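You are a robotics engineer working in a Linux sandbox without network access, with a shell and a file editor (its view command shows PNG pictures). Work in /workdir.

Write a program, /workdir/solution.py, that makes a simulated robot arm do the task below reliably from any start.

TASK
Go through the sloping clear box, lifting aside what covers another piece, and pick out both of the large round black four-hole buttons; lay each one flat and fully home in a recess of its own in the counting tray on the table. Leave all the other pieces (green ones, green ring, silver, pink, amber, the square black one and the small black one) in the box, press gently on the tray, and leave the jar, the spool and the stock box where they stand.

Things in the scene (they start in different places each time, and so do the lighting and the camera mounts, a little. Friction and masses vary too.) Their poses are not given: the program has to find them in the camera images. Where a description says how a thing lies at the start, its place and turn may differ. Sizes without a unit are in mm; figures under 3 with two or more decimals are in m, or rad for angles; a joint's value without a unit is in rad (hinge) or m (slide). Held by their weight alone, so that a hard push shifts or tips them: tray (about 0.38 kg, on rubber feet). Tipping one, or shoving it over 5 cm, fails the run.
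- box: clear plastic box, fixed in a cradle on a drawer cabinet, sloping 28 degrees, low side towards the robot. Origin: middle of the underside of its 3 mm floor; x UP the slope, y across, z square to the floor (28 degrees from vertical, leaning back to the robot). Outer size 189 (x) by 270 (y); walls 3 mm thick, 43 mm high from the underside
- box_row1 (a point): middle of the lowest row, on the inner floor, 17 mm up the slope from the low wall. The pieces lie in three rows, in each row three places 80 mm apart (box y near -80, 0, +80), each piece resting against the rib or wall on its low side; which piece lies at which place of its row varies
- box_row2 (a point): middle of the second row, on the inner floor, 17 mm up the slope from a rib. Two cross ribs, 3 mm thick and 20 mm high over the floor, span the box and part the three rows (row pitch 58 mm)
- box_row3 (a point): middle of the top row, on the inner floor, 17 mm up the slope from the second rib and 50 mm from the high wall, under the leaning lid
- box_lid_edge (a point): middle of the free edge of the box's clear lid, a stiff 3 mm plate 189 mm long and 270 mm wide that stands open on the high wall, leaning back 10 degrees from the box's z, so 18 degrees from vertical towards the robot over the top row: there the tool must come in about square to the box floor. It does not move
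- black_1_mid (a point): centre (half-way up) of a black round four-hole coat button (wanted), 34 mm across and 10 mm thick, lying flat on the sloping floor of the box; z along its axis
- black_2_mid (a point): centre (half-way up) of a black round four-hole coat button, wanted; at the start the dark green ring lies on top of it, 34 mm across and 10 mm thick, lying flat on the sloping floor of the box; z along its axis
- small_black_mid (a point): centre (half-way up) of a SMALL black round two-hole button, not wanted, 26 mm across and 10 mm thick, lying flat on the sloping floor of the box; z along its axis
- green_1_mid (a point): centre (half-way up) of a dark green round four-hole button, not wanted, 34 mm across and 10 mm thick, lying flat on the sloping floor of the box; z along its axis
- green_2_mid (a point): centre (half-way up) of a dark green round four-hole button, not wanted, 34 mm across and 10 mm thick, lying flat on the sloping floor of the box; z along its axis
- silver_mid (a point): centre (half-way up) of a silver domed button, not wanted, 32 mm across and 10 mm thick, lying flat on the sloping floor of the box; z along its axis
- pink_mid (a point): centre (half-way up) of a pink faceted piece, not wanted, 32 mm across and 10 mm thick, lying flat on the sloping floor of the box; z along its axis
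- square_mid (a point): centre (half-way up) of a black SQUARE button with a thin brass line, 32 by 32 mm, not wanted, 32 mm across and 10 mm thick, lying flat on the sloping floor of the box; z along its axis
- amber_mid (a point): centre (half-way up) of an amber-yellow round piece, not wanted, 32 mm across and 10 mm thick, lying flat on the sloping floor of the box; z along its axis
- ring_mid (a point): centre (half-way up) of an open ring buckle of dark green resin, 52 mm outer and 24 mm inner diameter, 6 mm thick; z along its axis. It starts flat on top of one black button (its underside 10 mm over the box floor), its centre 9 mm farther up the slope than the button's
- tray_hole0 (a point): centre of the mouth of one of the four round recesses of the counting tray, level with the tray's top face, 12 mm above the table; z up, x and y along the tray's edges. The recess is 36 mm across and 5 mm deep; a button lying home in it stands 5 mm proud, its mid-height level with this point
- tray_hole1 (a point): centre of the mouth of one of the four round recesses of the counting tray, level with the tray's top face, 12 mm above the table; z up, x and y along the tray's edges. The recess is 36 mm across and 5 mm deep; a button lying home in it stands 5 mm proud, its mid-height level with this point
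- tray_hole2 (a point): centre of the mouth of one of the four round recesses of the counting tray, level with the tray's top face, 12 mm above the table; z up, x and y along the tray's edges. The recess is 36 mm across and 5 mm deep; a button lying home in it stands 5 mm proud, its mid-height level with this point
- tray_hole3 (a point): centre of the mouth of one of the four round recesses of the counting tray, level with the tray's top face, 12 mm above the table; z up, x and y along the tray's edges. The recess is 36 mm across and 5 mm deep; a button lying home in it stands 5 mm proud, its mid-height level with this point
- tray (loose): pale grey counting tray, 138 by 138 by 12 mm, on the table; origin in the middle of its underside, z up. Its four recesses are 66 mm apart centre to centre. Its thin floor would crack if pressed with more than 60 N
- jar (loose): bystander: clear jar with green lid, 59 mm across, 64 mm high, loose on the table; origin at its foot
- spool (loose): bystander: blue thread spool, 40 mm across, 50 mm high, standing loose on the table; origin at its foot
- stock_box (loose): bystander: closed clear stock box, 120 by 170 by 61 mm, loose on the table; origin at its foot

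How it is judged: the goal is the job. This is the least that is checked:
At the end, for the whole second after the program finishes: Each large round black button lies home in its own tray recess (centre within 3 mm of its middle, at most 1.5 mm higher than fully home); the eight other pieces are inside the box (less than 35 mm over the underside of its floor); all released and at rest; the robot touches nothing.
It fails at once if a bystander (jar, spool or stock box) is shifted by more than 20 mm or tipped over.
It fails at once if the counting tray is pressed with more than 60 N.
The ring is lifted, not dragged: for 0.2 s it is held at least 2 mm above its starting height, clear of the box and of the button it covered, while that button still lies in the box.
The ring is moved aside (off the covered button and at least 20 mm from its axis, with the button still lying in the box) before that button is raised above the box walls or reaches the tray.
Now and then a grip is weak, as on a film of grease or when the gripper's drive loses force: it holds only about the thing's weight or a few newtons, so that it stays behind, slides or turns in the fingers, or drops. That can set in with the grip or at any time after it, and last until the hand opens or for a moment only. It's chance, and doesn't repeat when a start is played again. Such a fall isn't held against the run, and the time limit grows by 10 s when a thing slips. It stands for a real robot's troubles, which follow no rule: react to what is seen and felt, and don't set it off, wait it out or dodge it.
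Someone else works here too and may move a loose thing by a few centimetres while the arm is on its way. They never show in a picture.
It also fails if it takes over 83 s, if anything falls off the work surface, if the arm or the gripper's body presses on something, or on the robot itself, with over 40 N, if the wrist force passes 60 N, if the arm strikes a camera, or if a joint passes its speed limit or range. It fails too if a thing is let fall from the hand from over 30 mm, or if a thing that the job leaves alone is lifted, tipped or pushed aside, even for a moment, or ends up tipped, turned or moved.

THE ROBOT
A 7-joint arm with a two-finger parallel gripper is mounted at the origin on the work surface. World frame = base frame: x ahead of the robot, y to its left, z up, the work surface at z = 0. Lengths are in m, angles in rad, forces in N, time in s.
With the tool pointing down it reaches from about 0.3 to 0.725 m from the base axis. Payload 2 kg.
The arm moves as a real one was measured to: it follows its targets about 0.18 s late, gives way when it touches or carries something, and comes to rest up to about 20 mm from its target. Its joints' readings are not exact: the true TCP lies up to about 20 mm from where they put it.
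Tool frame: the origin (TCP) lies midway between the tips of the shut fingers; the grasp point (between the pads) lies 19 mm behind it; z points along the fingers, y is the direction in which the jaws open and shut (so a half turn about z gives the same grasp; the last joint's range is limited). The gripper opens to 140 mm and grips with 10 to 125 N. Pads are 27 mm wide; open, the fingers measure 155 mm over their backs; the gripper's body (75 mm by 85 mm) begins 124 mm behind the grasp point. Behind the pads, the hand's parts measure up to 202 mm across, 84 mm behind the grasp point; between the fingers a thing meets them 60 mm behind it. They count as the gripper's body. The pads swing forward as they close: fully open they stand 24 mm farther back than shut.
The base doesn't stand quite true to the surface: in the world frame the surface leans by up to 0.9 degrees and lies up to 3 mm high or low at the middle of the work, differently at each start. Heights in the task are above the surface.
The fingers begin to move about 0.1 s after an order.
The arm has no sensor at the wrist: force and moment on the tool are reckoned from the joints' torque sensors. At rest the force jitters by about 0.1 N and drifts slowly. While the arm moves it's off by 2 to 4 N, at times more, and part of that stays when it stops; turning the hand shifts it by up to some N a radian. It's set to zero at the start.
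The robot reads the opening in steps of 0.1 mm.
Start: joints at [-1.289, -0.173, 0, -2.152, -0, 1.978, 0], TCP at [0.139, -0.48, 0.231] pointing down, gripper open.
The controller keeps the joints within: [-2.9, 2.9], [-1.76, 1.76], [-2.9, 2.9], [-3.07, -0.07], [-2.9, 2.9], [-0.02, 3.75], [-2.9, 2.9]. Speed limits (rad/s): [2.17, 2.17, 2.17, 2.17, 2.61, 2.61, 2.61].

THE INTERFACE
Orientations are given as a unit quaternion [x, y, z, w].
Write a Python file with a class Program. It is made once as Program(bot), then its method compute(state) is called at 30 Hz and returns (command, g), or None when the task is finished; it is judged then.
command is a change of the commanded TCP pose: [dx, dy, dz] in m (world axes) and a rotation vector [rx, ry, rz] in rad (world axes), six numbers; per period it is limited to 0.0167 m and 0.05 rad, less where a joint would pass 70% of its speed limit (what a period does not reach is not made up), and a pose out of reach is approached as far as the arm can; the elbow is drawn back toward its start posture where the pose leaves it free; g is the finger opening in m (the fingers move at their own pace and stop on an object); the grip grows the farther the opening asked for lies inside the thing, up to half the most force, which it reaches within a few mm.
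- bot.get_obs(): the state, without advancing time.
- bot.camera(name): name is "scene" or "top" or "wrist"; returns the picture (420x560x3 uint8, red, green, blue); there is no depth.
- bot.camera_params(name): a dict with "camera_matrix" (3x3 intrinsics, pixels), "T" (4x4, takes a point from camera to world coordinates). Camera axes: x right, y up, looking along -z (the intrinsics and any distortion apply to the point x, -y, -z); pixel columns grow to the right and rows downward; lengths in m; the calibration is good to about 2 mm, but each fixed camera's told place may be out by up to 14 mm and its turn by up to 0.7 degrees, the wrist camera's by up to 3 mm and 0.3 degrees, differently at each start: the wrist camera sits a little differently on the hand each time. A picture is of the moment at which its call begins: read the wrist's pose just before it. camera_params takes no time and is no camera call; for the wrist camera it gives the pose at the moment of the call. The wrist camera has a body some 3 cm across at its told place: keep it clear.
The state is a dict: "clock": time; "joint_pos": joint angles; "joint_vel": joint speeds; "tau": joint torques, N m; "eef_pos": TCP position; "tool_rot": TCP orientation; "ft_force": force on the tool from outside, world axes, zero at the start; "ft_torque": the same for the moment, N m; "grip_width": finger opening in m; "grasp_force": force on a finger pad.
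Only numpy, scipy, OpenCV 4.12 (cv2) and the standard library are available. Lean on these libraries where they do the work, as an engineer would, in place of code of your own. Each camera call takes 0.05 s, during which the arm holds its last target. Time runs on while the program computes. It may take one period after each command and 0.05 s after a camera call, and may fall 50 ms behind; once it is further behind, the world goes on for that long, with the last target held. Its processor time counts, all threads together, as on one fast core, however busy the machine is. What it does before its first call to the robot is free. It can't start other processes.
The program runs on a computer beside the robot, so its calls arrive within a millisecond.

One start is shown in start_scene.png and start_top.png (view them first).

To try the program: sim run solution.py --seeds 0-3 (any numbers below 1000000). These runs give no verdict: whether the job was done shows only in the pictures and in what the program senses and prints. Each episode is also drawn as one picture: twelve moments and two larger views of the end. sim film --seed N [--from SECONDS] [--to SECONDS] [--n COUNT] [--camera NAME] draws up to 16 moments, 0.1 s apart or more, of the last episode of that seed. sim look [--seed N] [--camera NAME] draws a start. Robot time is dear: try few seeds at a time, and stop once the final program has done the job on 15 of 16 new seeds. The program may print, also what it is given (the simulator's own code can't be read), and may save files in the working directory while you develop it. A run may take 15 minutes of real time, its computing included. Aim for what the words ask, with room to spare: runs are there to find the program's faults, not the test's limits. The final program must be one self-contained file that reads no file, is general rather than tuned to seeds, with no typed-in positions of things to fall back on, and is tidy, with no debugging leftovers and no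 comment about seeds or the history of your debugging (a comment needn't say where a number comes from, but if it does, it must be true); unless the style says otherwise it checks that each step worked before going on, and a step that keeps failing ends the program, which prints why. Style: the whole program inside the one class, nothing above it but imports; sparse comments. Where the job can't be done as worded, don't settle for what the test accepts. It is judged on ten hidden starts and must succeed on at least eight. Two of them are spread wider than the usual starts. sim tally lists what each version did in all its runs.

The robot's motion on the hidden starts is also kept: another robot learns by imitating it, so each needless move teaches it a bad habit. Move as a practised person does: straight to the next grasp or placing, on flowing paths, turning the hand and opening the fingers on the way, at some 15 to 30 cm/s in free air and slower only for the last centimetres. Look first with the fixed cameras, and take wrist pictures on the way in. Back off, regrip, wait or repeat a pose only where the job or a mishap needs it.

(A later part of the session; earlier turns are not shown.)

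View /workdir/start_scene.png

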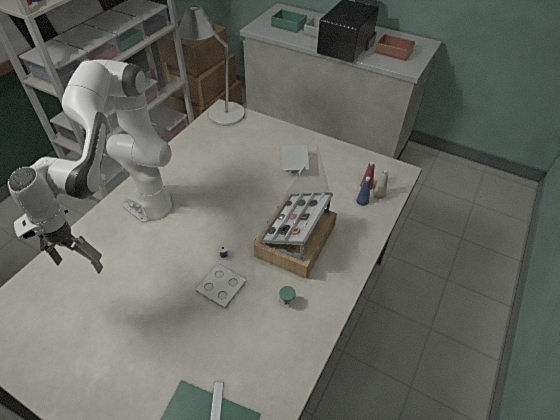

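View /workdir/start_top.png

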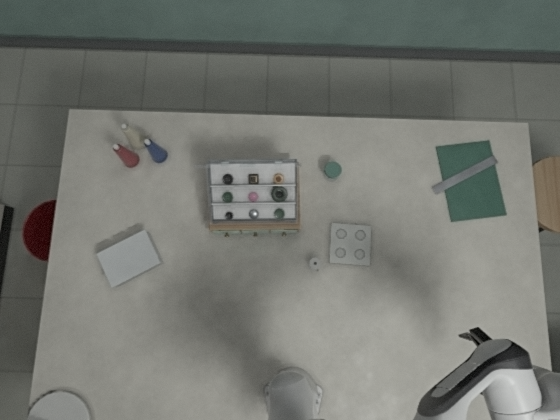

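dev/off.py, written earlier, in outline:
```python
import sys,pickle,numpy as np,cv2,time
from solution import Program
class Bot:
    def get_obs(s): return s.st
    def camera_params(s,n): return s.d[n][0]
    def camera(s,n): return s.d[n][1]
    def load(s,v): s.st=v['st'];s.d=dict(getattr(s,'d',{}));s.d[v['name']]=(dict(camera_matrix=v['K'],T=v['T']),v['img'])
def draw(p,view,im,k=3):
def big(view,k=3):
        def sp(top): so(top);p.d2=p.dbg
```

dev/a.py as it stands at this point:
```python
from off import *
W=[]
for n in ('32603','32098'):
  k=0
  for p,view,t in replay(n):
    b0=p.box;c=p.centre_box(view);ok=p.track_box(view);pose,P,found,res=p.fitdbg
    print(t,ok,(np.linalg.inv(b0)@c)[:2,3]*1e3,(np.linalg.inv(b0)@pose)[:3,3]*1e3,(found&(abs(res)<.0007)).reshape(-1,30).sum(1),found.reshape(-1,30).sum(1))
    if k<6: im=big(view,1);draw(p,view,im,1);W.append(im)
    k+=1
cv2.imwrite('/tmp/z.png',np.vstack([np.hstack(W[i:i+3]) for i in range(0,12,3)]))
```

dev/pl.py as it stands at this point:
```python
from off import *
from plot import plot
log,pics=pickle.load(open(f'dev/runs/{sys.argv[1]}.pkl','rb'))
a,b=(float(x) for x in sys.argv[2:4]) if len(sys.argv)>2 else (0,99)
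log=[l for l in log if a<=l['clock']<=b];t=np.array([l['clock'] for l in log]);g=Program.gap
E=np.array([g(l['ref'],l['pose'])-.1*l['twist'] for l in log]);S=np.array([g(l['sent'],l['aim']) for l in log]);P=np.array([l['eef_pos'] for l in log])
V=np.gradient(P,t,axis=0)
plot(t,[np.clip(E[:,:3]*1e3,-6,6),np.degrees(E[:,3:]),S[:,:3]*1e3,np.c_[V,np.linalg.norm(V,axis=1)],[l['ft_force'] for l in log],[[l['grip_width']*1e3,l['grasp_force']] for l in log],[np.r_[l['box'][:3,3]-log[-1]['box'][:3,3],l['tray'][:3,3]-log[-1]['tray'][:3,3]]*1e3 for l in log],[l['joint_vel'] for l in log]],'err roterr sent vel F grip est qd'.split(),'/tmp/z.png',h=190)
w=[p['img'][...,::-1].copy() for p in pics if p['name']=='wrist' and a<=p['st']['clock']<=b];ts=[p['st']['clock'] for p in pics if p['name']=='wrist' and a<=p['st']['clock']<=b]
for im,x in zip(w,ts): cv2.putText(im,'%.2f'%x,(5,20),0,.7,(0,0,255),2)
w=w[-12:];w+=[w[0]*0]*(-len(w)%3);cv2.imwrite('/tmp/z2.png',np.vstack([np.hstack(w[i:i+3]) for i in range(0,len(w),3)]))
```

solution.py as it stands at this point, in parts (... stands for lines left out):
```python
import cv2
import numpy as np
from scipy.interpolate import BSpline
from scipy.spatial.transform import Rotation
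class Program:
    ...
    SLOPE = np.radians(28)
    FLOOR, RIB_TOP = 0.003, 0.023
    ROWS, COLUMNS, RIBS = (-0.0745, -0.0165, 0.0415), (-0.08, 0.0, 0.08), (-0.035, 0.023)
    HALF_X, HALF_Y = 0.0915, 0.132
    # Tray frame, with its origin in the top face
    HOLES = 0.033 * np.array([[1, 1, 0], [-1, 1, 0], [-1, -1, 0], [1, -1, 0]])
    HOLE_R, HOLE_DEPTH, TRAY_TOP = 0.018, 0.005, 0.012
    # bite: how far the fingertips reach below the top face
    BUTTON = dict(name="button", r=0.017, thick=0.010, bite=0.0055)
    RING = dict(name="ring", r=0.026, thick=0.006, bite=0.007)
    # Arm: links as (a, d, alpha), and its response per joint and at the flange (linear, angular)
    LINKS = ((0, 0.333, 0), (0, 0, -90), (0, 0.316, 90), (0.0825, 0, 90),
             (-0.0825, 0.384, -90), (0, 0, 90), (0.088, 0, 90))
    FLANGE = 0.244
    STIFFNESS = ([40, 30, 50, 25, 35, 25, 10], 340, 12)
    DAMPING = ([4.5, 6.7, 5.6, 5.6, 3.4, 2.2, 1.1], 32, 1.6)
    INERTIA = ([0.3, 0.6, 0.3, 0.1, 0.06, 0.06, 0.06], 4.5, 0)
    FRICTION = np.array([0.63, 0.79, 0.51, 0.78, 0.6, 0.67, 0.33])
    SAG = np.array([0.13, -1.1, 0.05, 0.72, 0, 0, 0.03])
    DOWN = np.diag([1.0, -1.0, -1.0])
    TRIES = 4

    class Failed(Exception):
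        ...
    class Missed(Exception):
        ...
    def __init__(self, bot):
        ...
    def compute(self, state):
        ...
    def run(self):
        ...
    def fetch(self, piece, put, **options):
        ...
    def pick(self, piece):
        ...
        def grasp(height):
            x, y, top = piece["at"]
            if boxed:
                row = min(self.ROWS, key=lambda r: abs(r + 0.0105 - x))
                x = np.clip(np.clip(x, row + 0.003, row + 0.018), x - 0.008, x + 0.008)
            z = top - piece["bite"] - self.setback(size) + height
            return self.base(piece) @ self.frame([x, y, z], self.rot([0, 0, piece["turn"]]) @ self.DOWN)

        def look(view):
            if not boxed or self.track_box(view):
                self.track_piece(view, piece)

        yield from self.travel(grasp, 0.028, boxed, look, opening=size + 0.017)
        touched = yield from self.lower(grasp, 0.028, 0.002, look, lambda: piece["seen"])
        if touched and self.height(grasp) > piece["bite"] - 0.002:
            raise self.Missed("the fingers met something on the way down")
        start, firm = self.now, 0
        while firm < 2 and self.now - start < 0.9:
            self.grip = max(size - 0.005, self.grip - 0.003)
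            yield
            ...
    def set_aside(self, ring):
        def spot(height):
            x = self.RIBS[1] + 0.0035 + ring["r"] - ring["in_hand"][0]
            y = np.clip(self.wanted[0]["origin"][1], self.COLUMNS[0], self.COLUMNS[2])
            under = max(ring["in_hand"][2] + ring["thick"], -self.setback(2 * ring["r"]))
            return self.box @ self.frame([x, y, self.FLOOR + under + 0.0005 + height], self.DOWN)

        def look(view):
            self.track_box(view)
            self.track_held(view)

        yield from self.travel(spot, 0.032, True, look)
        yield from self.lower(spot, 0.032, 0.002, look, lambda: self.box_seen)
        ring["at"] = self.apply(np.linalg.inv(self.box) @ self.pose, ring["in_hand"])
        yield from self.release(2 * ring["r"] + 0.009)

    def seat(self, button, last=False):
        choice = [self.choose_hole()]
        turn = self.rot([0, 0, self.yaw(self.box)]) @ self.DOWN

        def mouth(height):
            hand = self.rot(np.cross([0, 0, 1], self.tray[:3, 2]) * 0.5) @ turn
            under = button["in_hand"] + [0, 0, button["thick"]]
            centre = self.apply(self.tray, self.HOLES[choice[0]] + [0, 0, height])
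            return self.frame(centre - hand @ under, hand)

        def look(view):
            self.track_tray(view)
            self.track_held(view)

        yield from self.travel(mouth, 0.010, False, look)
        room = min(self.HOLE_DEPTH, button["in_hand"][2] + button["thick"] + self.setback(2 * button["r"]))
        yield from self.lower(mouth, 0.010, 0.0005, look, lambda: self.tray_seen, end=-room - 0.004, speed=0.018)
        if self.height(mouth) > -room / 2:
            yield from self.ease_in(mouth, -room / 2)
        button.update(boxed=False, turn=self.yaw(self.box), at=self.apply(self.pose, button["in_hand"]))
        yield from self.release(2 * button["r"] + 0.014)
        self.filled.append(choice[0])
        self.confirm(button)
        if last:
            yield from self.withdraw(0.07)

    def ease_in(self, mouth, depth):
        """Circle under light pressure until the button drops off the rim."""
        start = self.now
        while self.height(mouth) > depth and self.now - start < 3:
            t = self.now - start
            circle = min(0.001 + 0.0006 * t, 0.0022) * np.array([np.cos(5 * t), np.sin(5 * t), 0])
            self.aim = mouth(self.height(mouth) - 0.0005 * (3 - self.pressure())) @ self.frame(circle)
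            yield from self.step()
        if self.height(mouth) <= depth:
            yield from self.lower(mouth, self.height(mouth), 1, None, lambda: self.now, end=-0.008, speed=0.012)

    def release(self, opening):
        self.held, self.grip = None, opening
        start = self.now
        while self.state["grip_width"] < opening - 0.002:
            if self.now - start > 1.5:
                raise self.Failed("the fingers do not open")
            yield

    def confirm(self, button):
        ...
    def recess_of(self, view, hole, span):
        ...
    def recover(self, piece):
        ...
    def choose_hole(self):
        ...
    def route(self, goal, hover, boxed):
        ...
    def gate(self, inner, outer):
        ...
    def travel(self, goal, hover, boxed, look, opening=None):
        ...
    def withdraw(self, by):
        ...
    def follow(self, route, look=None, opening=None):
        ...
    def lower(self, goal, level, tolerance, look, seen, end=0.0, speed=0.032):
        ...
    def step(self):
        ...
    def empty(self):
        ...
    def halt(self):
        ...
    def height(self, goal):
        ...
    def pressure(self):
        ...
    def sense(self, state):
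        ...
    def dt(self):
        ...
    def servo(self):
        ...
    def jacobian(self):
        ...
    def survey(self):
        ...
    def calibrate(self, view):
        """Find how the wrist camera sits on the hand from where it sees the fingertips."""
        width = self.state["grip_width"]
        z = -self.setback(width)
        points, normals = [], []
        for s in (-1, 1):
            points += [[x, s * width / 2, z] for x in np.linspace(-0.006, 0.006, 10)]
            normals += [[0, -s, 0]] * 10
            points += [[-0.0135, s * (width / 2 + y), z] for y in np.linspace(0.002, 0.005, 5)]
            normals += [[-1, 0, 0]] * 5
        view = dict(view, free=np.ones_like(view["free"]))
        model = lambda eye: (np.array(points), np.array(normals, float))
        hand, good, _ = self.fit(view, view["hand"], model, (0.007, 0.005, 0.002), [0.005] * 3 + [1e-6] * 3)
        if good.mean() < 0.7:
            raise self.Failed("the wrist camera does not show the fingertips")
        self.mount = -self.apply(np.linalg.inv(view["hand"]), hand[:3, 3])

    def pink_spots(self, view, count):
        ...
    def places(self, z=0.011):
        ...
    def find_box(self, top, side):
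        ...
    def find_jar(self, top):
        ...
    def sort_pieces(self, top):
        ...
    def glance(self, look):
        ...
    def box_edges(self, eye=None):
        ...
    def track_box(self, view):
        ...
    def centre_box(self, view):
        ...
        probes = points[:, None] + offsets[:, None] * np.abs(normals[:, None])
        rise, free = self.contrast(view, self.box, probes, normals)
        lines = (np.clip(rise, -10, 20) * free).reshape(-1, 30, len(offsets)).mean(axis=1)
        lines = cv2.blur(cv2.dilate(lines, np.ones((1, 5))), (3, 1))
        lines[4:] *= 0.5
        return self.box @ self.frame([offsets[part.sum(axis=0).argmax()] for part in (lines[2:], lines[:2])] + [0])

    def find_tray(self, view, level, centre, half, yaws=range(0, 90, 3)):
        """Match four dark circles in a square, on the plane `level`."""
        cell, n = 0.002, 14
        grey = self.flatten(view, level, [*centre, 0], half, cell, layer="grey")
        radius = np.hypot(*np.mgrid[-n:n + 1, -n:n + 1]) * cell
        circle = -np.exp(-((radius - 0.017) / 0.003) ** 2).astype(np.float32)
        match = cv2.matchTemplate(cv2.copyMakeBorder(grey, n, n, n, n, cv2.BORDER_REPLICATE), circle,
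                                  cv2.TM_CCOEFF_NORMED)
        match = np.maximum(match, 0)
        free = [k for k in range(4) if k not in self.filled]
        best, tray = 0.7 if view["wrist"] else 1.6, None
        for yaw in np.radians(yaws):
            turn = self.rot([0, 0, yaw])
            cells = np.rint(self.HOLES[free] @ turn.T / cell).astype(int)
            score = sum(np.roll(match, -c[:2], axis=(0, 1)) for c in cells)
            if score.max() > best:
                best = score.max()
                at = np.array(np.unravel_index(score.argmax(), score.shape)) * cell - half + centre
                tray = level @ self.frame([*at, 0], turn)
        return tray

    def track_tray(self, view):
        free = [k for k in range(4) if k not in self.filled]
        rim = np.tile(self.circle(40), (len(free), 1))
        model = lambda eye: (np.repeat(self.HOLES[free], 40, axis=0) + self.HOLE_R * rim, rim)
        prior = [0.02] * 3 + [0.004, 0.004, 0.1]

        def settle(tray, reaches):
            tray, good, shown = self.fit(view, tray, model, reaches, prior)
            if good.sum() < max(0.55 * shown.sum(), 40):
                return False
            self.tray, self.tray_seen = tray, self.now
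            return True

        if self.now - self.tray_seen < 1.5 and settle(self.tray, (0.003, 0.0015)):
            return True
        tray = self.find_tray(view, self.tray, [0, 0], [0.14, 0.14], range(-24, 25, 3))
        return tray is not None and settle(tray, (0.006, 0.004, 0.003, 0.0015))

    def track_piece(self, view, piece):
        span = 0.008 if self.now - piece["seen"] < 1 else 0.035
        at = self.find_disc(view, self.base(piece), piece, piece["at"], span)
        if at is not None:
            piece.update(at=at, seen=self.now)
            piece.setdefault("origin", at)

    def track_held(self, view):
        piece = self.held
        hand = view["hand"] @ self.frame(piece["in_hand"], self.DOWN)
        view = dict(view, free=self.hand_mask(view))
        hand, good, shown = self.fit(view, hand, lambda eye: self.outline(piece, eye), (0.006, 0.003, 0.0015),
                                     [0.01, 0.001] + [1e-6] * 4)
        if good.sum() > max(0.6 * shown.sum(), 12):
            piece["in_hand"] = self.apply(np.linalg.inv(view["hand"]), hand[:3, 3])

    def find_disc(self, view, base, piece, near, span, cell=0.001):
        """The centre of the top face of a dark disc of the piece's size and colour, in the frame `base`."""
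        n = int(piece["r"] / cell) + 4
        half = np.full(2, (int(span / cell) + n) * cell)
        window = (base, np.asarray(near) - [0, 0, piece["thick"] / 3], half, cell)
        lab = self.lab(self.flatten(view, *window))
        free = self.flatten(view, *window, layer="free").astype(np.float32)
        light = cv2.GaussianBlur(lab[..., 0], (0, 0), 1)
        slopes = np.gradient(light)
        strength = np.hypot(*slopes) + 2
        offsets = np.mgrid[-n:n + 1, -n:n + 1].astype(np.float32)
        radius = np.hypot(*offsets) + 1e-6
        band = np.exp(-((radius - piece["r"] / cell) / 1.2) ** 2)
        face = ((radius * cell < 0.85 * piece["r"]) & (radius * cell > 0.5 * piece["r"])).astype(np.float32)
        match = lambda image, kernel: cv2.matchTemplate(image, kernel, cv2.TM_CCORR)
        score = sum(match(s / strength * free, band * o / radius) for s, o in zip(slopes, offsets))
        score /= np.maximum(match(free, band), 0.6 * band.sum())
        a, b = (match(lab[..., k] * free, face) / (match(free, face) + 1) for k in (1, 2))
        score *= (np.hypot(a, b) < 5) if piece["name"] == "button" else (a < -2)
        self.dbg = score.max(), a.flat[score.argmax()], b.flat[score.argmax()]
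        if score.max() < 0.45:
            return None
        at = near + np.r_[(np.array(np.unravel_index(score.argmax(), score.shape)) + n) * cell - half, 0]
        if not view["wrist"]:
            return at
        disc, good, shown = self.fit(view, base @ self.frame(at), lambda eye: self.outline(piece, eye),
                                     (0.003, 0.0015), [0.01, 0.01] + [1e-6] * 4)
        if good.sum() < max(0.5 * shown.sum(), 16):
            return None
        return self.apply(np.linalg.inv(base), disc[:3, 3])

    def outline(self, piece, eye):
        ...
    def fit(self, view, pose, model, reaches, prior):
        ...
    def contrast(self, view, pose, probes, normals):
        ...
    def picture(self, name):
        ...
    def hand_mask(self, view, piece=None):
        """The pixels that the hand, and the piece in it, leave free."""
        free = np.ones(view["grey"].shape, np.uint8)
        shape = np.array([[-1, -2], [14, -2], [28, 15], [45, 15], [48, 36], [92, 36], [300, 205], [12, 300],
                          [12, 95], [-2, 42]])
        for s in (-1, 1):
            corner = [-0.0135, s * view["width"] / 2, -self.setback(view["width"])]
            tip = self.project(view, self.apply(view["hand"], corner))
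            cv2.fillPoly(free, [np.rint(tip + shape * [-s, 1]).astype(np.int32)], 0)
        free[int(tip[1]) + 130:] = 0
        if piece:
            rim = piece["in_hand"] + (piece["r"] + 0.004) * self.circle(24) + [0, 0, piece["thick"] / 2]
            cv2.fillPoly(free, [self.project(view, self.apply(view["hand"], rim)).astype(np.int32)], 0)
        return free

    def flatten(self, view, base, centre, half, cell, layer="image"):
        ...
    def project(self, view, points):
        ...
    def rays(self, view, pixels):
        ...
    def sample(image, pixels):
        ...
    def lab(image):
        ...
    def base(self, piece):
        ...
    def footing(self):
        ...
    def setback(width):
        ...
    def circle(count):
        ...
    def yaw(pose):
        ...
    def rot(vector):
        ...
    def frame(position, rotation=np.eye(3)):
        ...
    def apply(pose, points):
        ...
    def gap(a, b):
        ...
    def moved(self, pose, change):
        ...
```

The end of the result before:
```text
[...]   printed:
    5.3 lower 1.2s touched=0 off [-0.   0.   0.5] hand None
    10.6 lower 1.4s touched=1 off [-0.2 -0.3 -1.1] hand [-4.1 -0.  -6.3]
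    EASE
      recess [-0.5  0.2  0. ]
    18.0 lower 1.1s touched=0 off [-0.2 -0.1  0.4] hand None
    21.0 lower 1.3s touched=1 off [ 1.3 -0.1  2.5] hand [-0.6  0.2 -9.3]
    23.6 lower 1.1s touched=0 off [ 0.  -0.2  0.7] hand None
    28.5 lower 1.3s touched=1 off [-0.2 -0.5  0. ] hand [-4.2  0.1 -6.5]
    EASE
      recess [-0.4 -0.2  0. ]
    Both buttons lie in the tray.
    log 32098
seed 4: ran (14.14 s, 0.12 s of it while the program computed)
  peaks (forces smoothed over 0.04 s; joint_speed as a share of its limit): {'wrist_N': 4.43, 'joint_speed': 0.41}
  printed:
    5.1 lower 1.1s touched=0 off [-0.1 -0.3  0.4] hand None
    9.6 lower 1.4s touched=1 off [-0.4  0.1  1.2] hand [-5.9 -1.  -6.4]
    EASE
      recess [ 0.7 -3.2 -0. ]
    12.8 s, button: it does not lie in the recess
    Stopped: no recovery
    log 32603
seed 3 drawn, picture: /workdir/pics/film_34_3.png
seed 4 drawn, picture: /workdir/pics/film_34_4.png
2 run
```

```bash
cd /workdir; cat > dev/vw.py <<'E'
from off import *
from scipy.spatial.transform import Rotation as R
n=sys.argv[1];a,b=map(float,sys.argv[2:4]);W=[]
for p,view,t in replay(n):
    if not a<=t<=b or not view['wrist']: continue
    im=big(view,3);inb=np.linalg.norm(p.pose[:3,3]-p.box[:3,3])<np.linalg.norm(p.pose[:3,3]-p.tray[:3,3]);o=[]
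    t0=time.time();ok=(p.track_box if inb else p.track_tray)(view);F=p.box if inb else p.tray
    if hasattr(p,'fitdbg'): draw(p,view,im);o+=[(p.fitdbg[2]&(abs(p.fitdbg[3])<.0007)).sum(),p.fitdbg[2].sum()]
    if p.held: p.track_held(view);draw(p,view,im);o+=[p.held['in_hand']*1e3]
    print('%.2f'%t,ok,F[:3,3]*1e3,R.from_matrix(F[:3,:3]).as_euler('ZYX',degrees=True),'tcp',p.apply(np.linalg.inv(F),p.pose[:3,3])*1e3,*o,'%.3f'%(time.time()-t0))
    im=im[280:960,530:1170].copy();cv2.putText(im,'%.2f'%t,(5,20),0,.7,(0,0,255),2);W.append(im)
W=W[-6:];W+=[W[0]*0]*(-len(W)%3);cv2.imwrite('/tmp/z2.png',np.vstack([np.hstack(W[i:i+3]) for i in range(0,len(W),3)]))
E
python3 dev/pl.py 32603 7.5 14; python3 dev/vw.py 32603 6 14
```

View /tmp/z2.png

View /tmp/z.png

```text
6.71 True [638.7 113.4 152.7] [  2.  -28.6  -0.8] tcp [  -1.2 -208.8   77.5] 95 98 [-4.2  0.  -6.4] 0.024
6.96 True [ 583.7 -263.7   24.2] [72.5  0.2 -0.2] tcp [111.6  13.7 174.5] 146 160 [-4.2  0.  -6.4] 0.010
7.21 True [ 582.6 -265.3   22.8] [72.7  0.2 -0.1] tcp [ 51.3 -11.6 148.5] 131 152 [-2.8 -0.3 -6.4] 0.010
7.46 True [ 581.7 -266.1   20.6] [72.7  0.3 -0.1] tcp [ -2.2 -28.9 112.7] 122 138 [-2.9 -0.7 -6.4] 0.009
7.71 True [ 581.4 -265.3   17.9] [72.8  0.3 -0.1] tcp [-35.4 -34.8  69.7] 114 117 [-2.9 -0.7 -6.4] 0.009
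7.96 True [ 581.4 -264.5   18. ] [72.8  0.3 -0.1] tcp [-37.2 -37.1  37. ] 103 108 [-2.9 -0.7 -6.4] 0.009
8.21 True [ 581.4 -264.1   18.1] [72.8  0.3 -0.1] tcp [-36.5 -35.3  19. ] 90 95 [-2.9 -0.7 -6.4] 0.010
8.46 True [ 581.5 -263.9   18.2] [72.9  0.3 -0.1] tcp [-34.2 -35.6  12.1] 88 94 [-4.8 -2.2 -6.4] 0.009
8.71 True [ 581.5 -263.9   18.4] [72.9  0.3 -0.1] tcp [-32.5 -36.1  11.7] 88 94 [-5.9 -1.  -6.4] 0.010
12.79 True [ 581.5 -263.8   18.1] [72.8  0.3 -0.1] tcp [-33.  -38.4   4.7] 87 92 0.013
```

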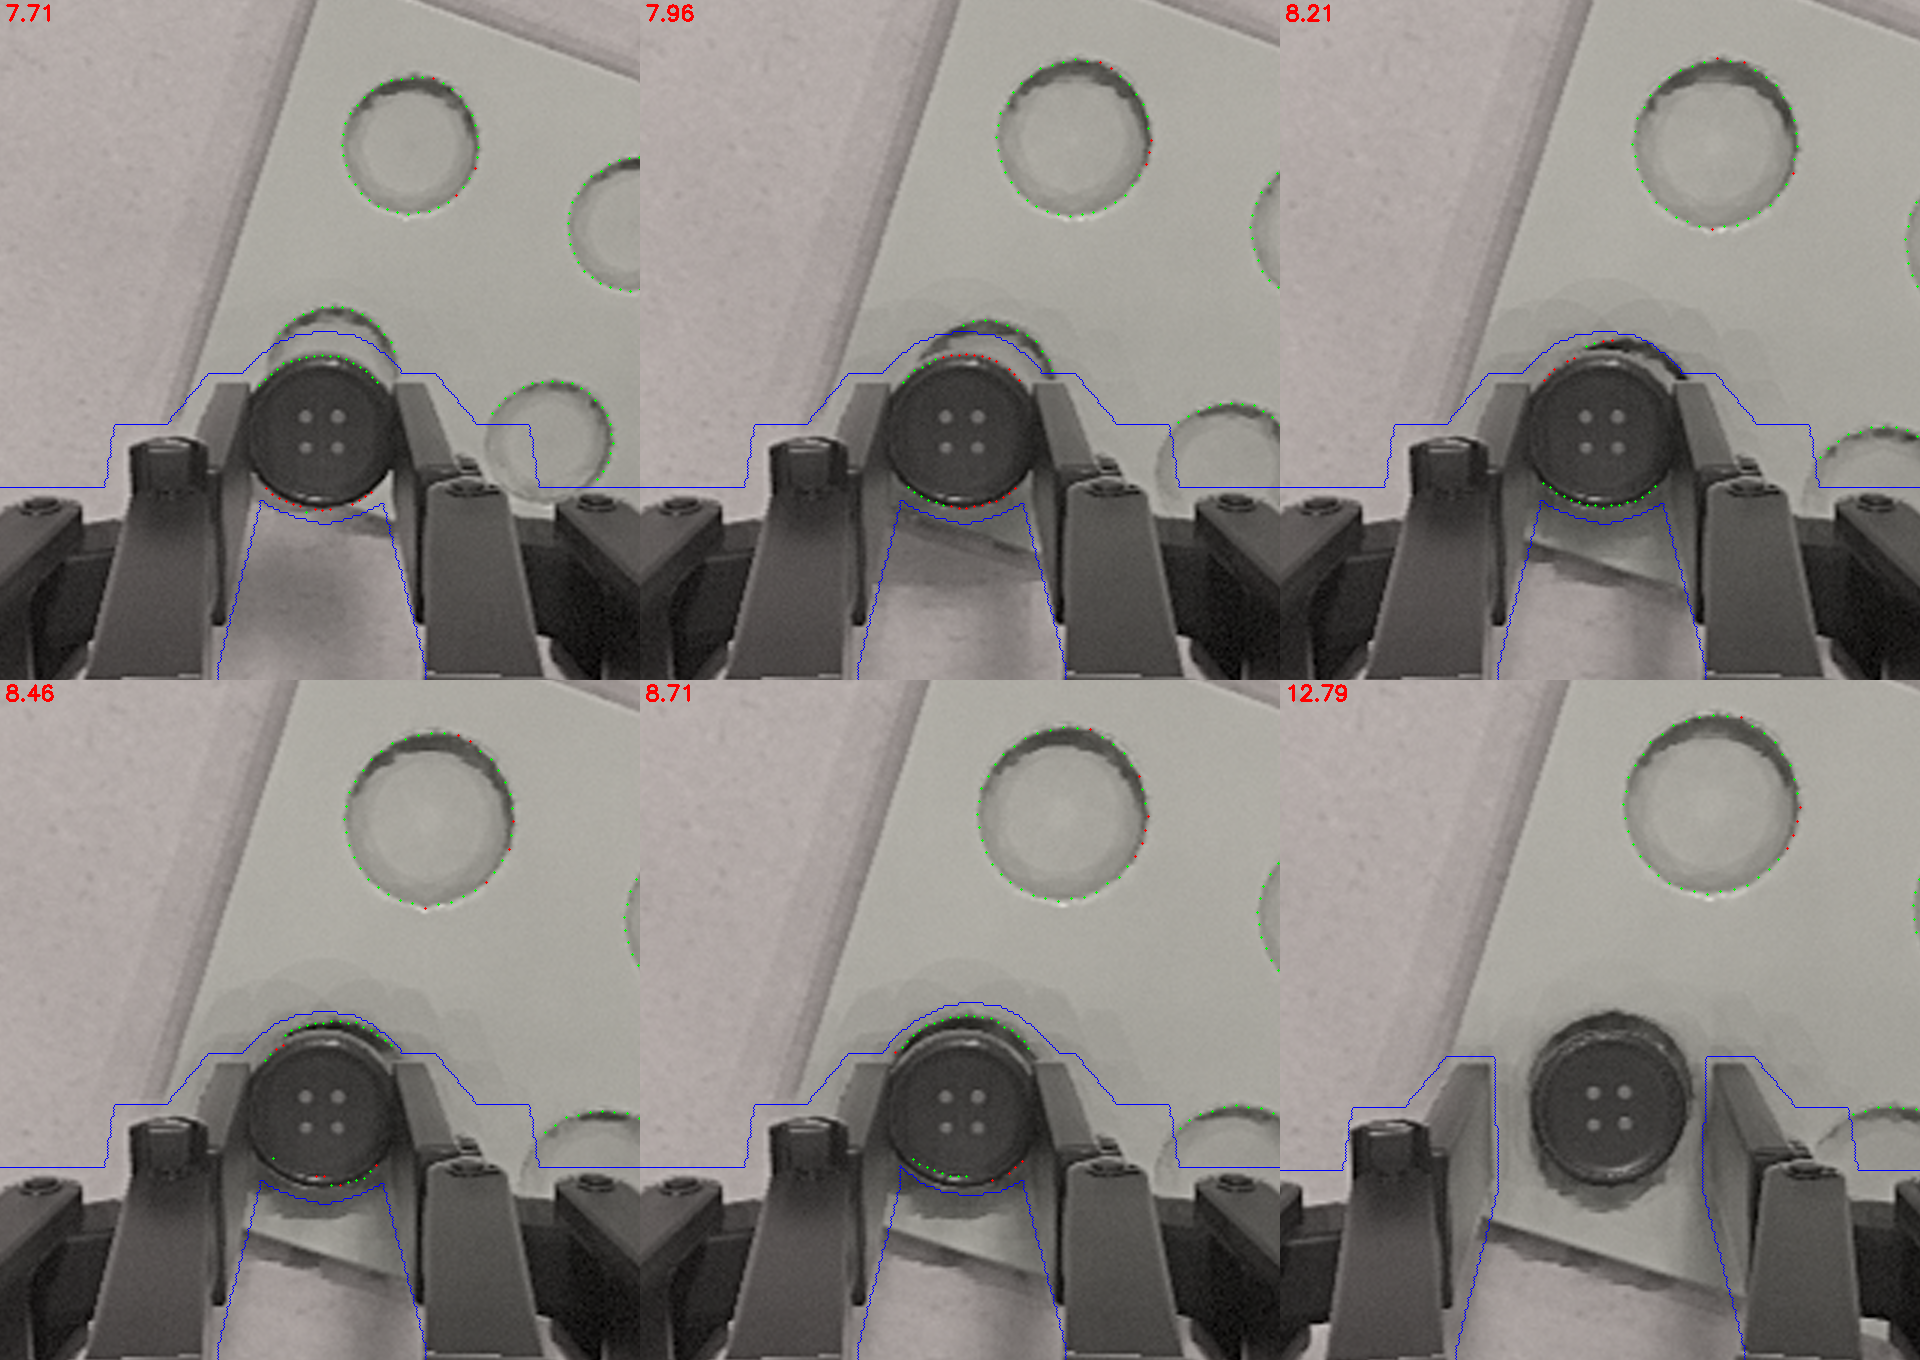

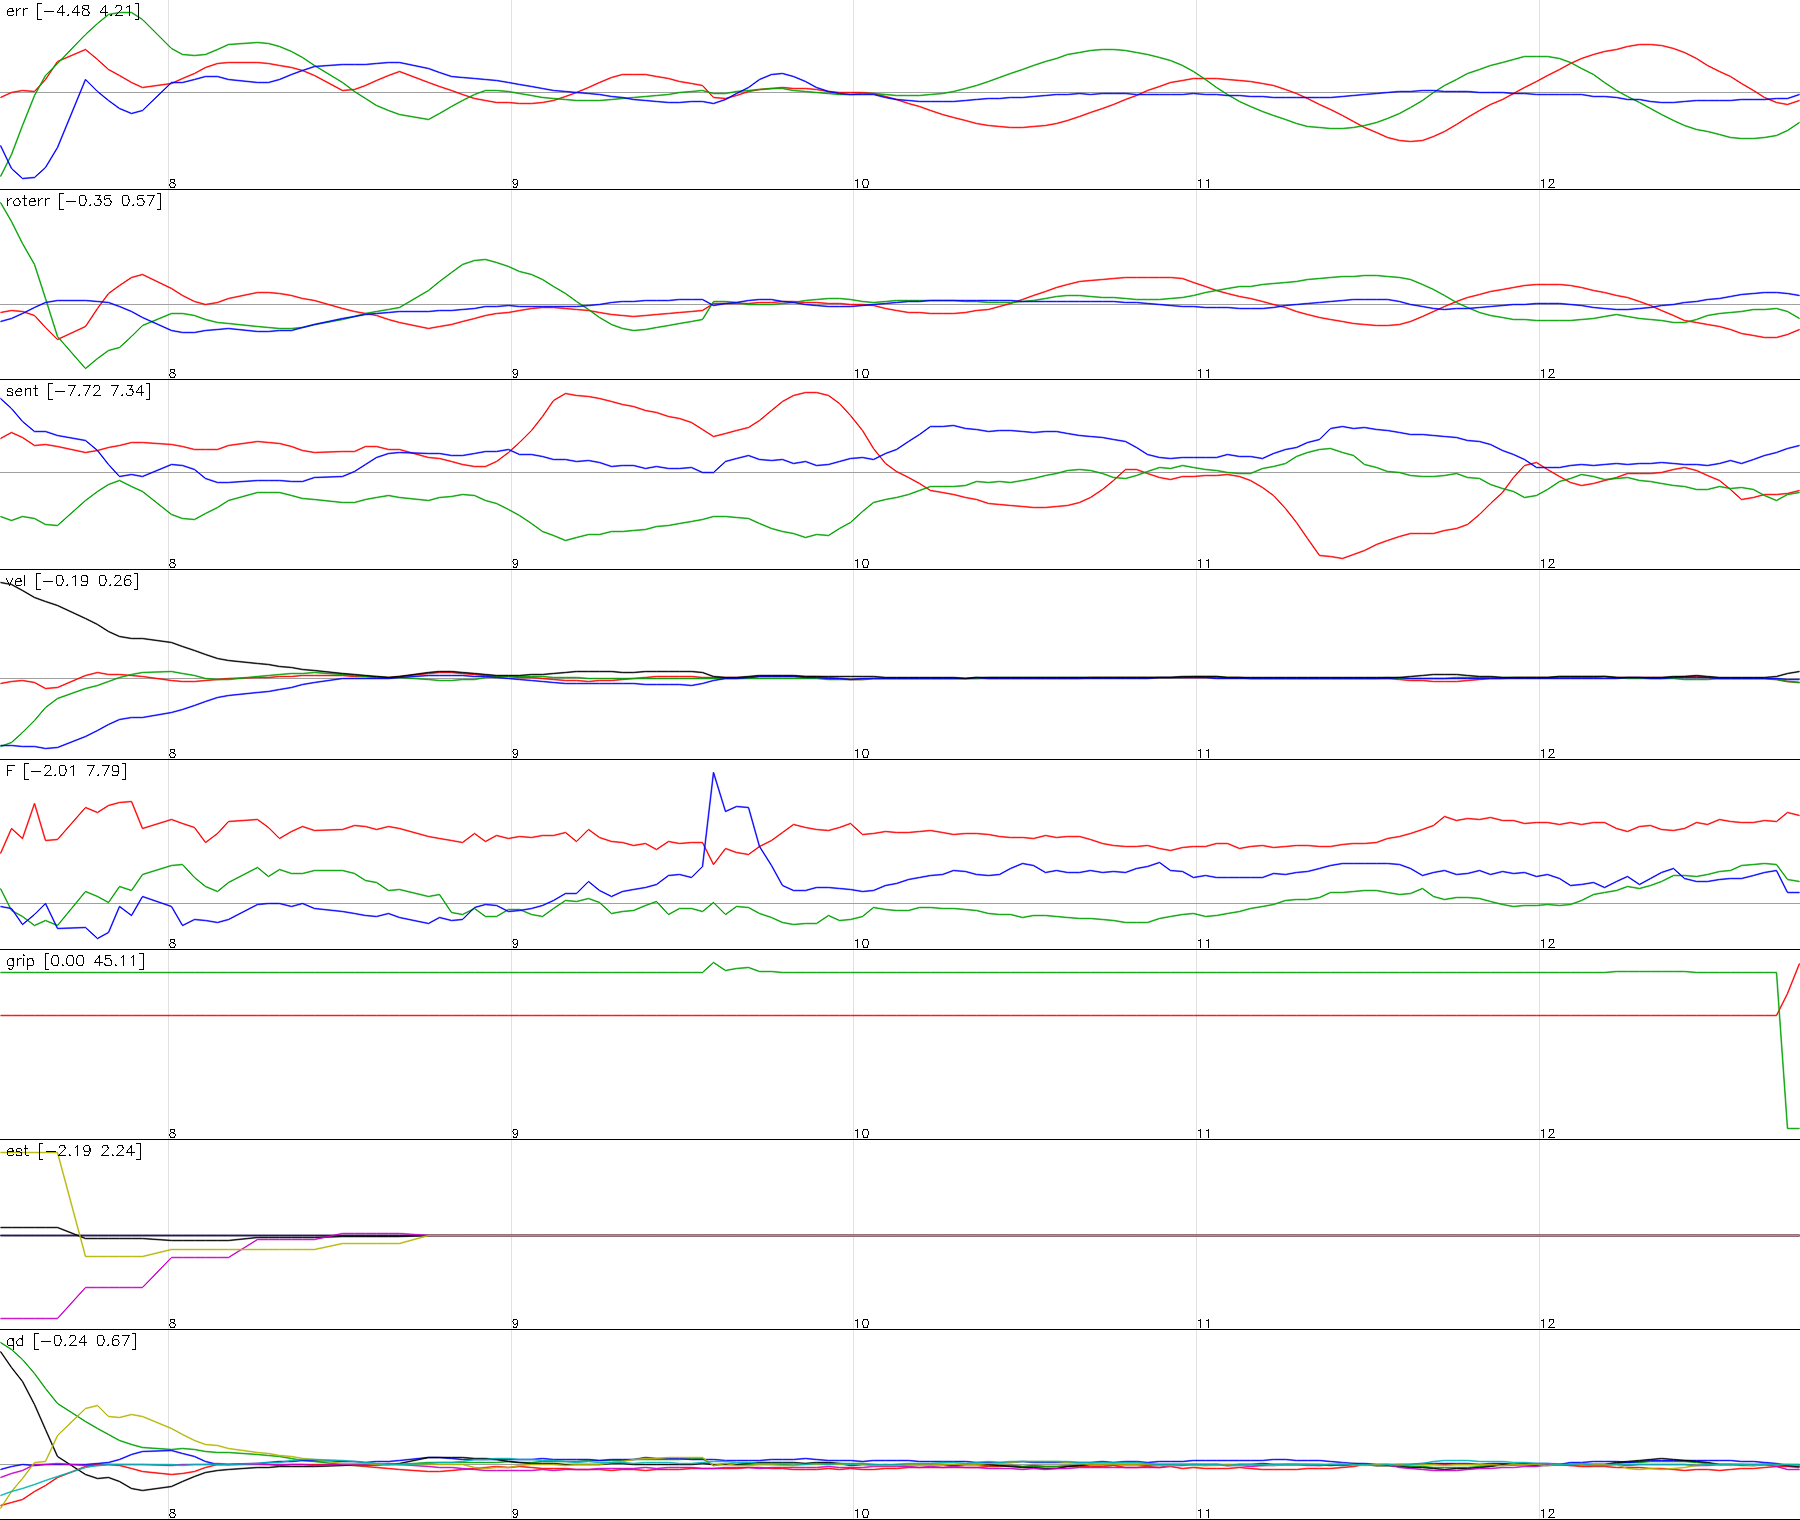

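```bash
cd /workdir; python3 - <<'E'
s=open('solution.py').read()
def cut(a,b,new):
    global s
    i=s.index(a);j=s.index(b,i);s=s[:i]+new+s[j:]
def rep(a,b):
    global s
    assert a in s,a
    s=s.replace(a,b)
rep('''        z = -self.setback(width)
        points''','''        z = -self.setback(width) - self.TIP_UNSEEN
        points''')
rep('''-self.setback(view["width"])]''','''-self.setback(view["width"]) - self.TIP_UNSEEN]''')
rep('''    FLANGE = 0.244
''','''    FLANGE = 0.244
    TIP_UNSEEN = 0.0033  # the fingers touch this far ahead of their visible edge
''')
cut("        free = [k for k in range(4) if k not in self.filled]\n        best, tray","    def track_tray",'''        free = [k for k in range(4) if k not in self.filled]
        scores, at, turn = self.find_pattern(match, self.HOLES[free] / cell, yaws)
        if scores.sum() > (0.7 if view["wrist"] else 1.6):
            return level @ self.frame([*(at * cell + centre), 0], turn)

    def find_pattern(self, match, spots, yaws):
        """Where, from the middle of `match`, and how turned the spots score best; and each spot's score."""
        best = None
        for yaw in np.radians(yaws):
            turn = self.rot([0, 0, yaw])
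            layers = np.array([np.roll(match, -c[:2], axis=(0, 1)) for c in np.rint(spots @ turn.T).astype(int)])
            i, j = np.unravel_index(layers.sum(axis=0).argmax(), match.shape)
            if best is None or layers[:, i, j].sum() > best[0].sum():
                best = layers[:, i, j], np.array([i, j]) - np.array(match.shape) // 2, turn
        return best

    def find_face(self, view, face, span):
        """The middle of a button's four holes in the frame `face`, which lies in its top."""
        cell = 0.0004
        half = [cell * round((span + 0.007) / cell)] * 2
        grey = self.flatten(view, face, [0, 0, 0], half, cell, layer="grey")
        spots = cv2.GaussianBlur(grey, (0, 0), 1.8) - cv2.GaussianBlur(grey, (0, 0), 4)
        scores, at, turn = self.find_pattern(np.clip(spots, -4, 8), self.BUTTON_HOLES / cell, range(0, 90, 6))
        self.dbg2 = scores
        if scores.min() < 2:
            return None
        grid = np.moveaxis(np.indices(spots.shape), 0, -1) - np.array(spots.shape) // 2
        centres = []
        for hole in at + (self.BUTTON_HOLES @ turn.T)[:, :2] / cell:
            weight = np.maximum(spots, 0) ** 2 * (np.linalg.norm(grid - hole, axis=2) < 6)
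            centres.append(np.tensordot(weight, grid) / weight.sum())
        self.dbg3 = np.array(centres) * cell
        return np.r_[np.mean(centres, axis=0) * cell, 0]

''')
rep("        match = np.maximum(match, 0)\n","        match = np.maximum(match, 0)\n")
rep('''    RING = dict''','''    BUTTON_HOLES = HOLES * 0.0034 / 0.033
    RING = dict''')
cut("    def track_held","    def find_disc",'''    def track_held(self, view):
        button = self.held
        at = self.find_face(view, view["hand"] @ self.frame(button["in_hand"]), 0.01)
        if at is not None:
            button["in_hand"] = button["in_hand"] + at

''')
rep('''        def look(view):
            self.track_box(view)
            self.track_held(view)

        yield from self.travel(spot, 0.032, True, look)
        yield from self.lower(spot, 0.032, 0.002, look, lambda: self.box_seen)
''','''        yield from self.travel(spot, 0.032, True, self.track_box)
        yield from self.lower(spot, 0.032, 0.002, self.track_box, lambda: self.box_seen)
''')
rep('''        if not view["wrist"]:
            return at
''','''        if not view["wrist"]:
            return at
        if piece["name"] == "button":
            shift = self.find_face(view, base @ self.frame(at), 0.004)
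            return None if shift is None else at + shift
''')
cut("        yield from self.lower(mouth, 0.010","        button.update(boxed",'''        for _ in range(2):
            yield from self.lower(mouth, 0.010, 0.0006, look, lambda: self.tray_seen, end=-room - 0.004, speed=0.018)
            entered = self.height(mouth) < -room / 2
            if entered:
                break
            yield from self.travel(mouth, 0.010, False, look)
''')
cut("    def ease_in","    def release","")
open('solution.py','w').write(s)
E
python3 dev/off.py | tail -1
cat > dev/a.py <<'E'
from off import *
for n in ('32603','32098'):
  for p,view,t in replay(n):
    p.mount=p.mount
    if p.held and p.held['name']=='button':
        t0=time.time();p.track_held(view);print(t,'held',p.held['in_hand']*1e3,p.dbg2,np.linalg.norm(p.dbg3-p.dbg3.mean(0),axis=1)*1e3,'%.3f'%(time.time()-t0))
    elif not p.held and (t<5 or 21<t<24) and p.track_box(view):
        w=p.wanted[0 if t<5 else 2];p.dbg2=None;at=p.find_disc(view,p.box,w,w['at'],.02);print(t,'box',None if at is None else at*1e3,p.dbg2,p.dbg[0])
E
python3 dev/a.py
```

```text
[-0.7  0.9  0.3] [1.2 1.1 1.2]
2.4083 box [ 40.7 -73.4  13. ] [8. 8. 8. 8.] 0.62960505
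3.6583 box [ 41.3 -79.3  13. ] [8. 8. 8. 8.] 0.8278368
3.9083 box [ 41.1 -79.5  13. ] [8. 8. 8. 8.] 0.8398845
4.1583 box [ 41.1 -79.4  13. ] [8. 8. 8. 8.] 0.8168966
4.4083 box [ 41.2 -79.3  13. ] [8. 8. 8. 8.] 0.81194395
4.6583 box [ 35.3 -79.2  13. ] [8. 8. 8. 8.] 0.79886824
6.7083 held [ nan  nan -6.4] [8. 8. 8. 8.] [nan nan nan nan] 0.004
6.9583 held [ nan  nan -6.4] [8. 8. 8. 8.] [nan nan nan nan] 0.003
7.2083 held [ nan  nan -6.4] [8. 8. 8. 8.] [nan nan nan nan] 0.003
7.4583 held [ nan  nan -6.4] [8. 8. 8. 8.] [nan nan nan nan] 0.003
7.7083 held [ nan  nan -6.4] [8. 8. 8. 8.] [nan nan nan nan] 0.002
7.9583 held [-3.9 -0.1 -6.4] [8. 8. 8. 8.] [4.8 4.8 4.8 4.8] 0.002
8.2083 held [-3.9 -0.1 -6.4] [8. 8. 8. 8.] [4.8 4.8 4.8 4.8] 0.002
8.4583 held [-3.9 -0.1 -6.4] [8. 8. 8. 8.] [4.8 4.8 4.8 4.8] 0.002
8.7083 held [-3.9 -0.1 -6.4] [8. 8. 8. 8.] [4.8 4.8 4.8 4.8] 0.002
3.1833 box None None 0.26927617
3.4333 box [51.1 74.4 13. ] [8.  2.6 8.  8. ] 0.56093764
3.6833 box [41.3 81.6 13. ] [8. 8. 8. 8.] 0.82578146
3.9333 box [41.5 81.4 13. ] [8. 8. 8. 8.] 0.7986356
4.1833 box [41.4 81.5 13. ] [8. 8. 8. 8.] 0.7819763
4.4333 box [41.2 81.6 13. ] [8. 8. 8. 8.] 0.77713585
4.6833 box [41.3 81.6 13. ] [8. 8. 8. 8.] 0.78389263
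4.9333 box [41.3 81.5 13. ] [8. 8. 8. 8.] 0.7061682
7.7167 held [ nan  nan -6.3] [8. 8. 8. 8.] [nan nan nan nan] 0.004
7.9667 held [ nan  nan -6.3] [8. 8. 8. 8.] [nan nan nan nan] 0.004
8.2167 held [ nan  nan -6.3] [8. 8. 8. 8.] [nan nan nan nan] 0.004
8.4667 held [ nan  nan -6.3] [8. 8. 8. 8.] [nan nan nan nan] 0.004
8.7167 held [ nan  nan -6.3] [8. 8. 8. 8.] [nan nan nan nan] 0.002
8.9667 held [-3.9 -0.3 -6.3] [8. 8. 8. 8.] [4.7 4.9 4.9 5. ] 0.002
9.2167 held [-3.9 -0.3 -6.3] [8. 8. 8. 8.] [4.7 4.9 4.9 5. ] 0.002
9.4667 held [-3.9 -0.3 -6.3] [8. 8. 8. 8.] [4.8 4.9 4.9 5. ] 0.002
9.7167 held [-3.9 -0.3 -6.3] [8. 8. 8. 8.] [4.7 4.9 4.9 5. ] 0.002
21.6833 box [-16.5   2.4  13. ] [8. 8. 8. 8.] 0.86163926
21.9333 box [-16.6   2.   13. ] [8. 8. 8. 8.] 0.7602255
22.1833 box [-16.7   1.8  13. ] [8. 8. 8. 8.] 0.7511138
22.4333 box [-16.7   2.   13. ] [8. 8. 8. 8.] 0.7175076
22.6833 box [-16.9   2.   13. ] [8. 8. 8. 8.] 0.66189927
22.9333 box [-16.9   1.9  13. ] [8. 8. 8. 8.] 0.6659296
23.1833 box [-16.9   2.   13. ] [8. 8. 8. 8.] 0.60402536
25.7667 held [ nan  nan -6.5] [8. 8. 8. 8.] [nan nan nan nan] 0.003
26.0167 held [ nan  nan -6.5] [8. 8. 8. 8.] [nan nan nan nan] 0.003
26.2667 held [ nan  nan -6.5] [8. 8. 8. 8.] [nan nan nan nan] 0.003
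26.5167 held [-3.9 -0.2 -6.5] [8. 8. 8. 8.] [4.7 4.8 5.  5. ] 0.003
26.7667 held [ nan  nan -6.5] [8. 8. 8. 8.] [nan nan nan nan] 0.003
27.0167 held [ nan  nan -6.5] [8. 8. 8. 8.] [nan nan nan nan] 0.003
27.2667 held [-3.9 -0.3 -6.5] [8. 8. 8. 8.] [4.7 4.9 4.9 5. ] 0.003
27.5167 held [-3.9 -0.3 -6.5] [8. 8. 8. 8.] [4.7 5.  4.9 5. ] 0.003
/workdir/solution.py:532: RuntimeWarning: invalid value encountered in divide
  centres.append(np.tensordot(weight, grid) / weight.sum())
```

```bash
cd /workdir; cat > dev/ed.py <<'E'
s=open('/workdir/solution.py').read()
def cut(a,b,new):
    global s
    i=s.index(a);j=s.index(b,i);s=s[:i]+new+s[j:]
def rep(a,b):
    global s
    assert a in s,a
    s=s.replace(a,b)
def save(): open('/workdir/solution.py','w').write(s)
E
cd dev; python3 - <<'E'
from ed import *
cut("    def find_tray","    def track_tray",'''    def find_tray(self, view, level, centre, half, yaws=range(0, 90, 3)):
        """Match the empty recesses' dark circles on the plane `level`."""
        cell = 0.002
        grey = self.flatten(view, level, [*centre, 0], half, cell, layer="grey")
        match = self.match(grey, 14, lambda r: -np.exp(-((r * cell - 0.017) / 0.003) ** 2))
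        scores, at, turn = self.find_pattern(match, self.empty_holes() / cell, yaws)
        if scores.sum() > (0.7 if view["wrist"] else 1.6):
            return level @ self.frame([*(at * cell + centre), 0], turn)

    def find_face(self, view, face, span):
        """The middle of a button's four holes in the frame `face`, which lies in its top."""
        cell = 0.0004
        half = [cell * round((span + 0.007) / cell)] * 2
        grey = self.flatten(view, face, [0, 0, -0.0007], half, cell, layer="grey")
        match = self.match(grey, 7, lambda r: np.exp(-(r * cell / 0.0012) ** 2))
        scores, at, turn = self.find_pattern(match, self.BUTTON_HOLES / cell, range(0, 90, 6))
        self.dbg2 = scores * 10
        if np.sort(scores)[1] < 0.55 or scores.min() < 0.2:
            return None
        grid = np.moveaxis(np.indices(match.shape), 0, -1) - np.array(match.shape) // 2
        holes = (self.BUTTON_HOLES @ turn.T)[:, :2] / cell
        weights = [match ** 4 * (np.linalg.norm(grid - at - hole, axis=2) < 4) for hole in holes]
        centres = [np.tensordot(w, grid) / w.sum() for w in weights]
        return np.r_[np.average(centres - holes, axis=0, weights=scores ** 2) * cell, 0]

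    @staticmethod
    def match(grey, n, profile):
        """How well a round pattern, given by its profile, fits at each pixel."""
        pattern = profile(np.hypot(*np.mgrid[-n:n + 1, -n:n + 1])).astype(np.float32)
        return np.pad(np.maximum(cv2.matchTemplate(grey, pattern, cv2.TM_CCOEFF_NORMED), 0), n)

    def find_pattern(self, match, spots, yaws):
        """Each spot's score, and their offset from the middle of `match` and turn, where they score best."""
        best = None
        for yaw in np.radians(yaws):
            turn = self.rot([0, 0, yaw])
            layers = np.array([np.roll(match, -c[:2], axis=(0, 1)) for c in np.rint(spots @ turn.T).astype(int)])
            i, j = np.unravel_index(layers.sum(axis=0).argmax(), match.shape)
            if best is None or layers[:, i, j].sum() > best[0].sum():
                best = layers[:, i, j], np.array([i, j]) - np.array(match.shape) // 2, turn
        return best

    def empty_holes(self):
        return np.delete(self.HOLES, self.filled, axis=0)

''')
rep('''        free = [k for k in range(4) if k not in self.filled]
        rim = np.tile(self.circle(40), (len(free), 1))
        model = lambda eye: (np.repeat(self.HOLES[free], 40, axis=0)''','''        holes = self.empty_holes()
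        rim = np.tile(self.circle(40), (len(holes), 1))
        model = lambda eye: (np.repeat(holes, 40, axis=0)''')
rep('''self.frame(button["in_hand"]), 0.01)''','''self.frame(button["in_hand"], self.DOWN), 0.01)''')
rep('''button["in_hand"] + at
''','''button["in_hand"] + self.DOWN @ at
''')
save()
E
cd ..; sed -i 's/,np.linalg.norm(p.dbg3-p.dbg3.mean(0),axis=1)\*1e3//' dev/a.py; python3 dev/a.py
```

```text
2.4083 box [ 41.5 -73.2  13. ] [8.1 6.3 7.  9.4] 0.62960505
3.6583 box [ 41.5 -79.3  13. ] [9.1 8.7 9.1 9.7] 0.8278368
3.9083 box [ 41.3 -79.5  13. ] [9.4 9.2 9.1 9.5] 0.8398845
4.1583 box [ 41.3 -79.5  13. ] [8.7 9.  9.6 9. ] 0.8168966
4.4083 box [ 41.4 -79.3  13. ] [9.2 8.4 9.4 9.7] 0.81194395
4.6583 box [ 41.3 -79.3  13. ] [8.9 8.8 9.5 9.5] 0.79886824
6.7083 held [-3.5  0.  -6.4] [8.9 9.5 9.6 9. ] 0.002
6.9583 held [-3.6  0.  -6.4] [8.8 9.5 9.6 9. ] 0.002
7.2083 held [-3.6 -0.  -6.4] [9.5 9.1 8.9 9.6] 0.002
7.4583 held [-3.6 -0.  -6.4] [9.2 9.5 9.3 9.1] 0.002
7.7083 held [-3.7 -0.  -6.4] [9.2 9.4 9.1 9.1] 0.003
7.9583 held [-3.7 -0.1 -6.4] [9.1 9.  9.5 9.4] 0.002
8.2083 held [-3.7 -0.  -6.4] [9.4 9.  9.1 9.4] 0.002
8.4583 held [-3.6 -0.1 -6.4] [8.9 8.9 9.5 9.4] 0.002
8.7083 held [-3.6 -0.1 -6.4] [8.6 9.2 9.6 9.4] 0.002
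3.1833 box None None 0.26927617
3.4333 box None [2.3 3.3 2.7 2.7] 0.56093764
3.6833 box [41.5 81.5 13. ] [8.8 8.9 9.1 9.7] 0.82578146
3.9333 box [41.7 81.4 13. ] [9.2 8.7 9.4 9.7] 0.7986356
4.1833 box [41.6 81.5 13. ] [9.4 9.4 9.2 9.4] 0.7819763
4.4333 box [41.5 81.6 13. ] [9.6 9.2 8.4 9.3] 0.77713585
4.6833 box [41.4 81.6 13. ] [9.5 8.6 9.2 9.5] 0.78389263
4.9333 box [41.5 81.5 13. ] [9.3 9.2 8.8 9.5] 0.7061682
7.7167 held [-3.6 -0.1 -6.3] [8.5 6.7 8.9 9.5] 0.002
7.9667 held [-3.7 -0.2 -6.3] [8.4 8.  9.1 9.4] 0.002
8.2167 held [-3.7 -0.2 -6.3] [7.8 8.  8.6 9.5] 0.002
8.4667 held [-3.8 -0.1 -6.3] [6.  7.5 7.9 9.5] 0.002
8.7167 held [-3.7 -0.2 -6.3] [6.7 8.2 7.6 9.3] 0.003
8.9667 held [-3.7 -0.2 -6.3] [6.6 8.4 7.2 9.5] 0.002
9.2167 held [-3.7 -0.2 -6.3] [6.7 8.6 7.4 9.3] 0.002
9.4667 held [-3.7 -0.2 -6.3] [6.8 8.4 7.  9.3] 0.002
9.7167 held [-3.7 -0.2 -6.3] [7.2 8.6 7.1 9.3] 0.002
21.6833 box [-16.4   2.2  13. ] [9.2 9.3 9.3 8.8] 0.86163926
21.9333 box [-16.5   1.9  13. ] [9.1 9.3 9.6 9.5] 0.7602255
22.1833 box [-16.5   1.7  13. ] [9.1 9.4 9.4 9.3] 0.7511138
22.4333 box [-16.5   2.   13. ] [9.2 9.4 9.4 9.4] 0.7175076
22.6833 box [-16.7   2.   13. ] [9.6 9.3 8.6 9.1] 0.66189927
22.9333 box [-16.7   1.9  13. ] [9.3 8.8 9.3 9.7] 0.6659296
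23.1833 box [-16.7   2.   13. ] [8.8 9.2 9.5 9.4] 0.60402536
25.7667 held [-3.5 -0.2 -6.5] [8.6 7.1 9.1 8.9] 0.002
26.0167 held [-3.7 -0.2 -6.5] [8.4 7.  9.  9.6] 0.003
26.2667 held [-3.7 -0.2 -6.5] [7.8 7.7 8.6 9.5] 0.002
26.5167 held [-3.7 -0.1 -6.5] [6.9 7.8 8.3 9.4] 0.002
26.7667 held [-3.8 -0.2 -6.5] [7.1 8.  7.3 9.5] 0.002
27.0167 held [-3.7 -0.2 -6.5] [6.6 7.9 7.5 9.5] 0.002
27.2667 held [-3.7 -0.2 -6.5] [6.7 8.1 7.1 9.4] 0.002
27.5167 held [-3.7 -0.3 -6.5] [8.4 7.4 8.7 7.4] 0.002
```

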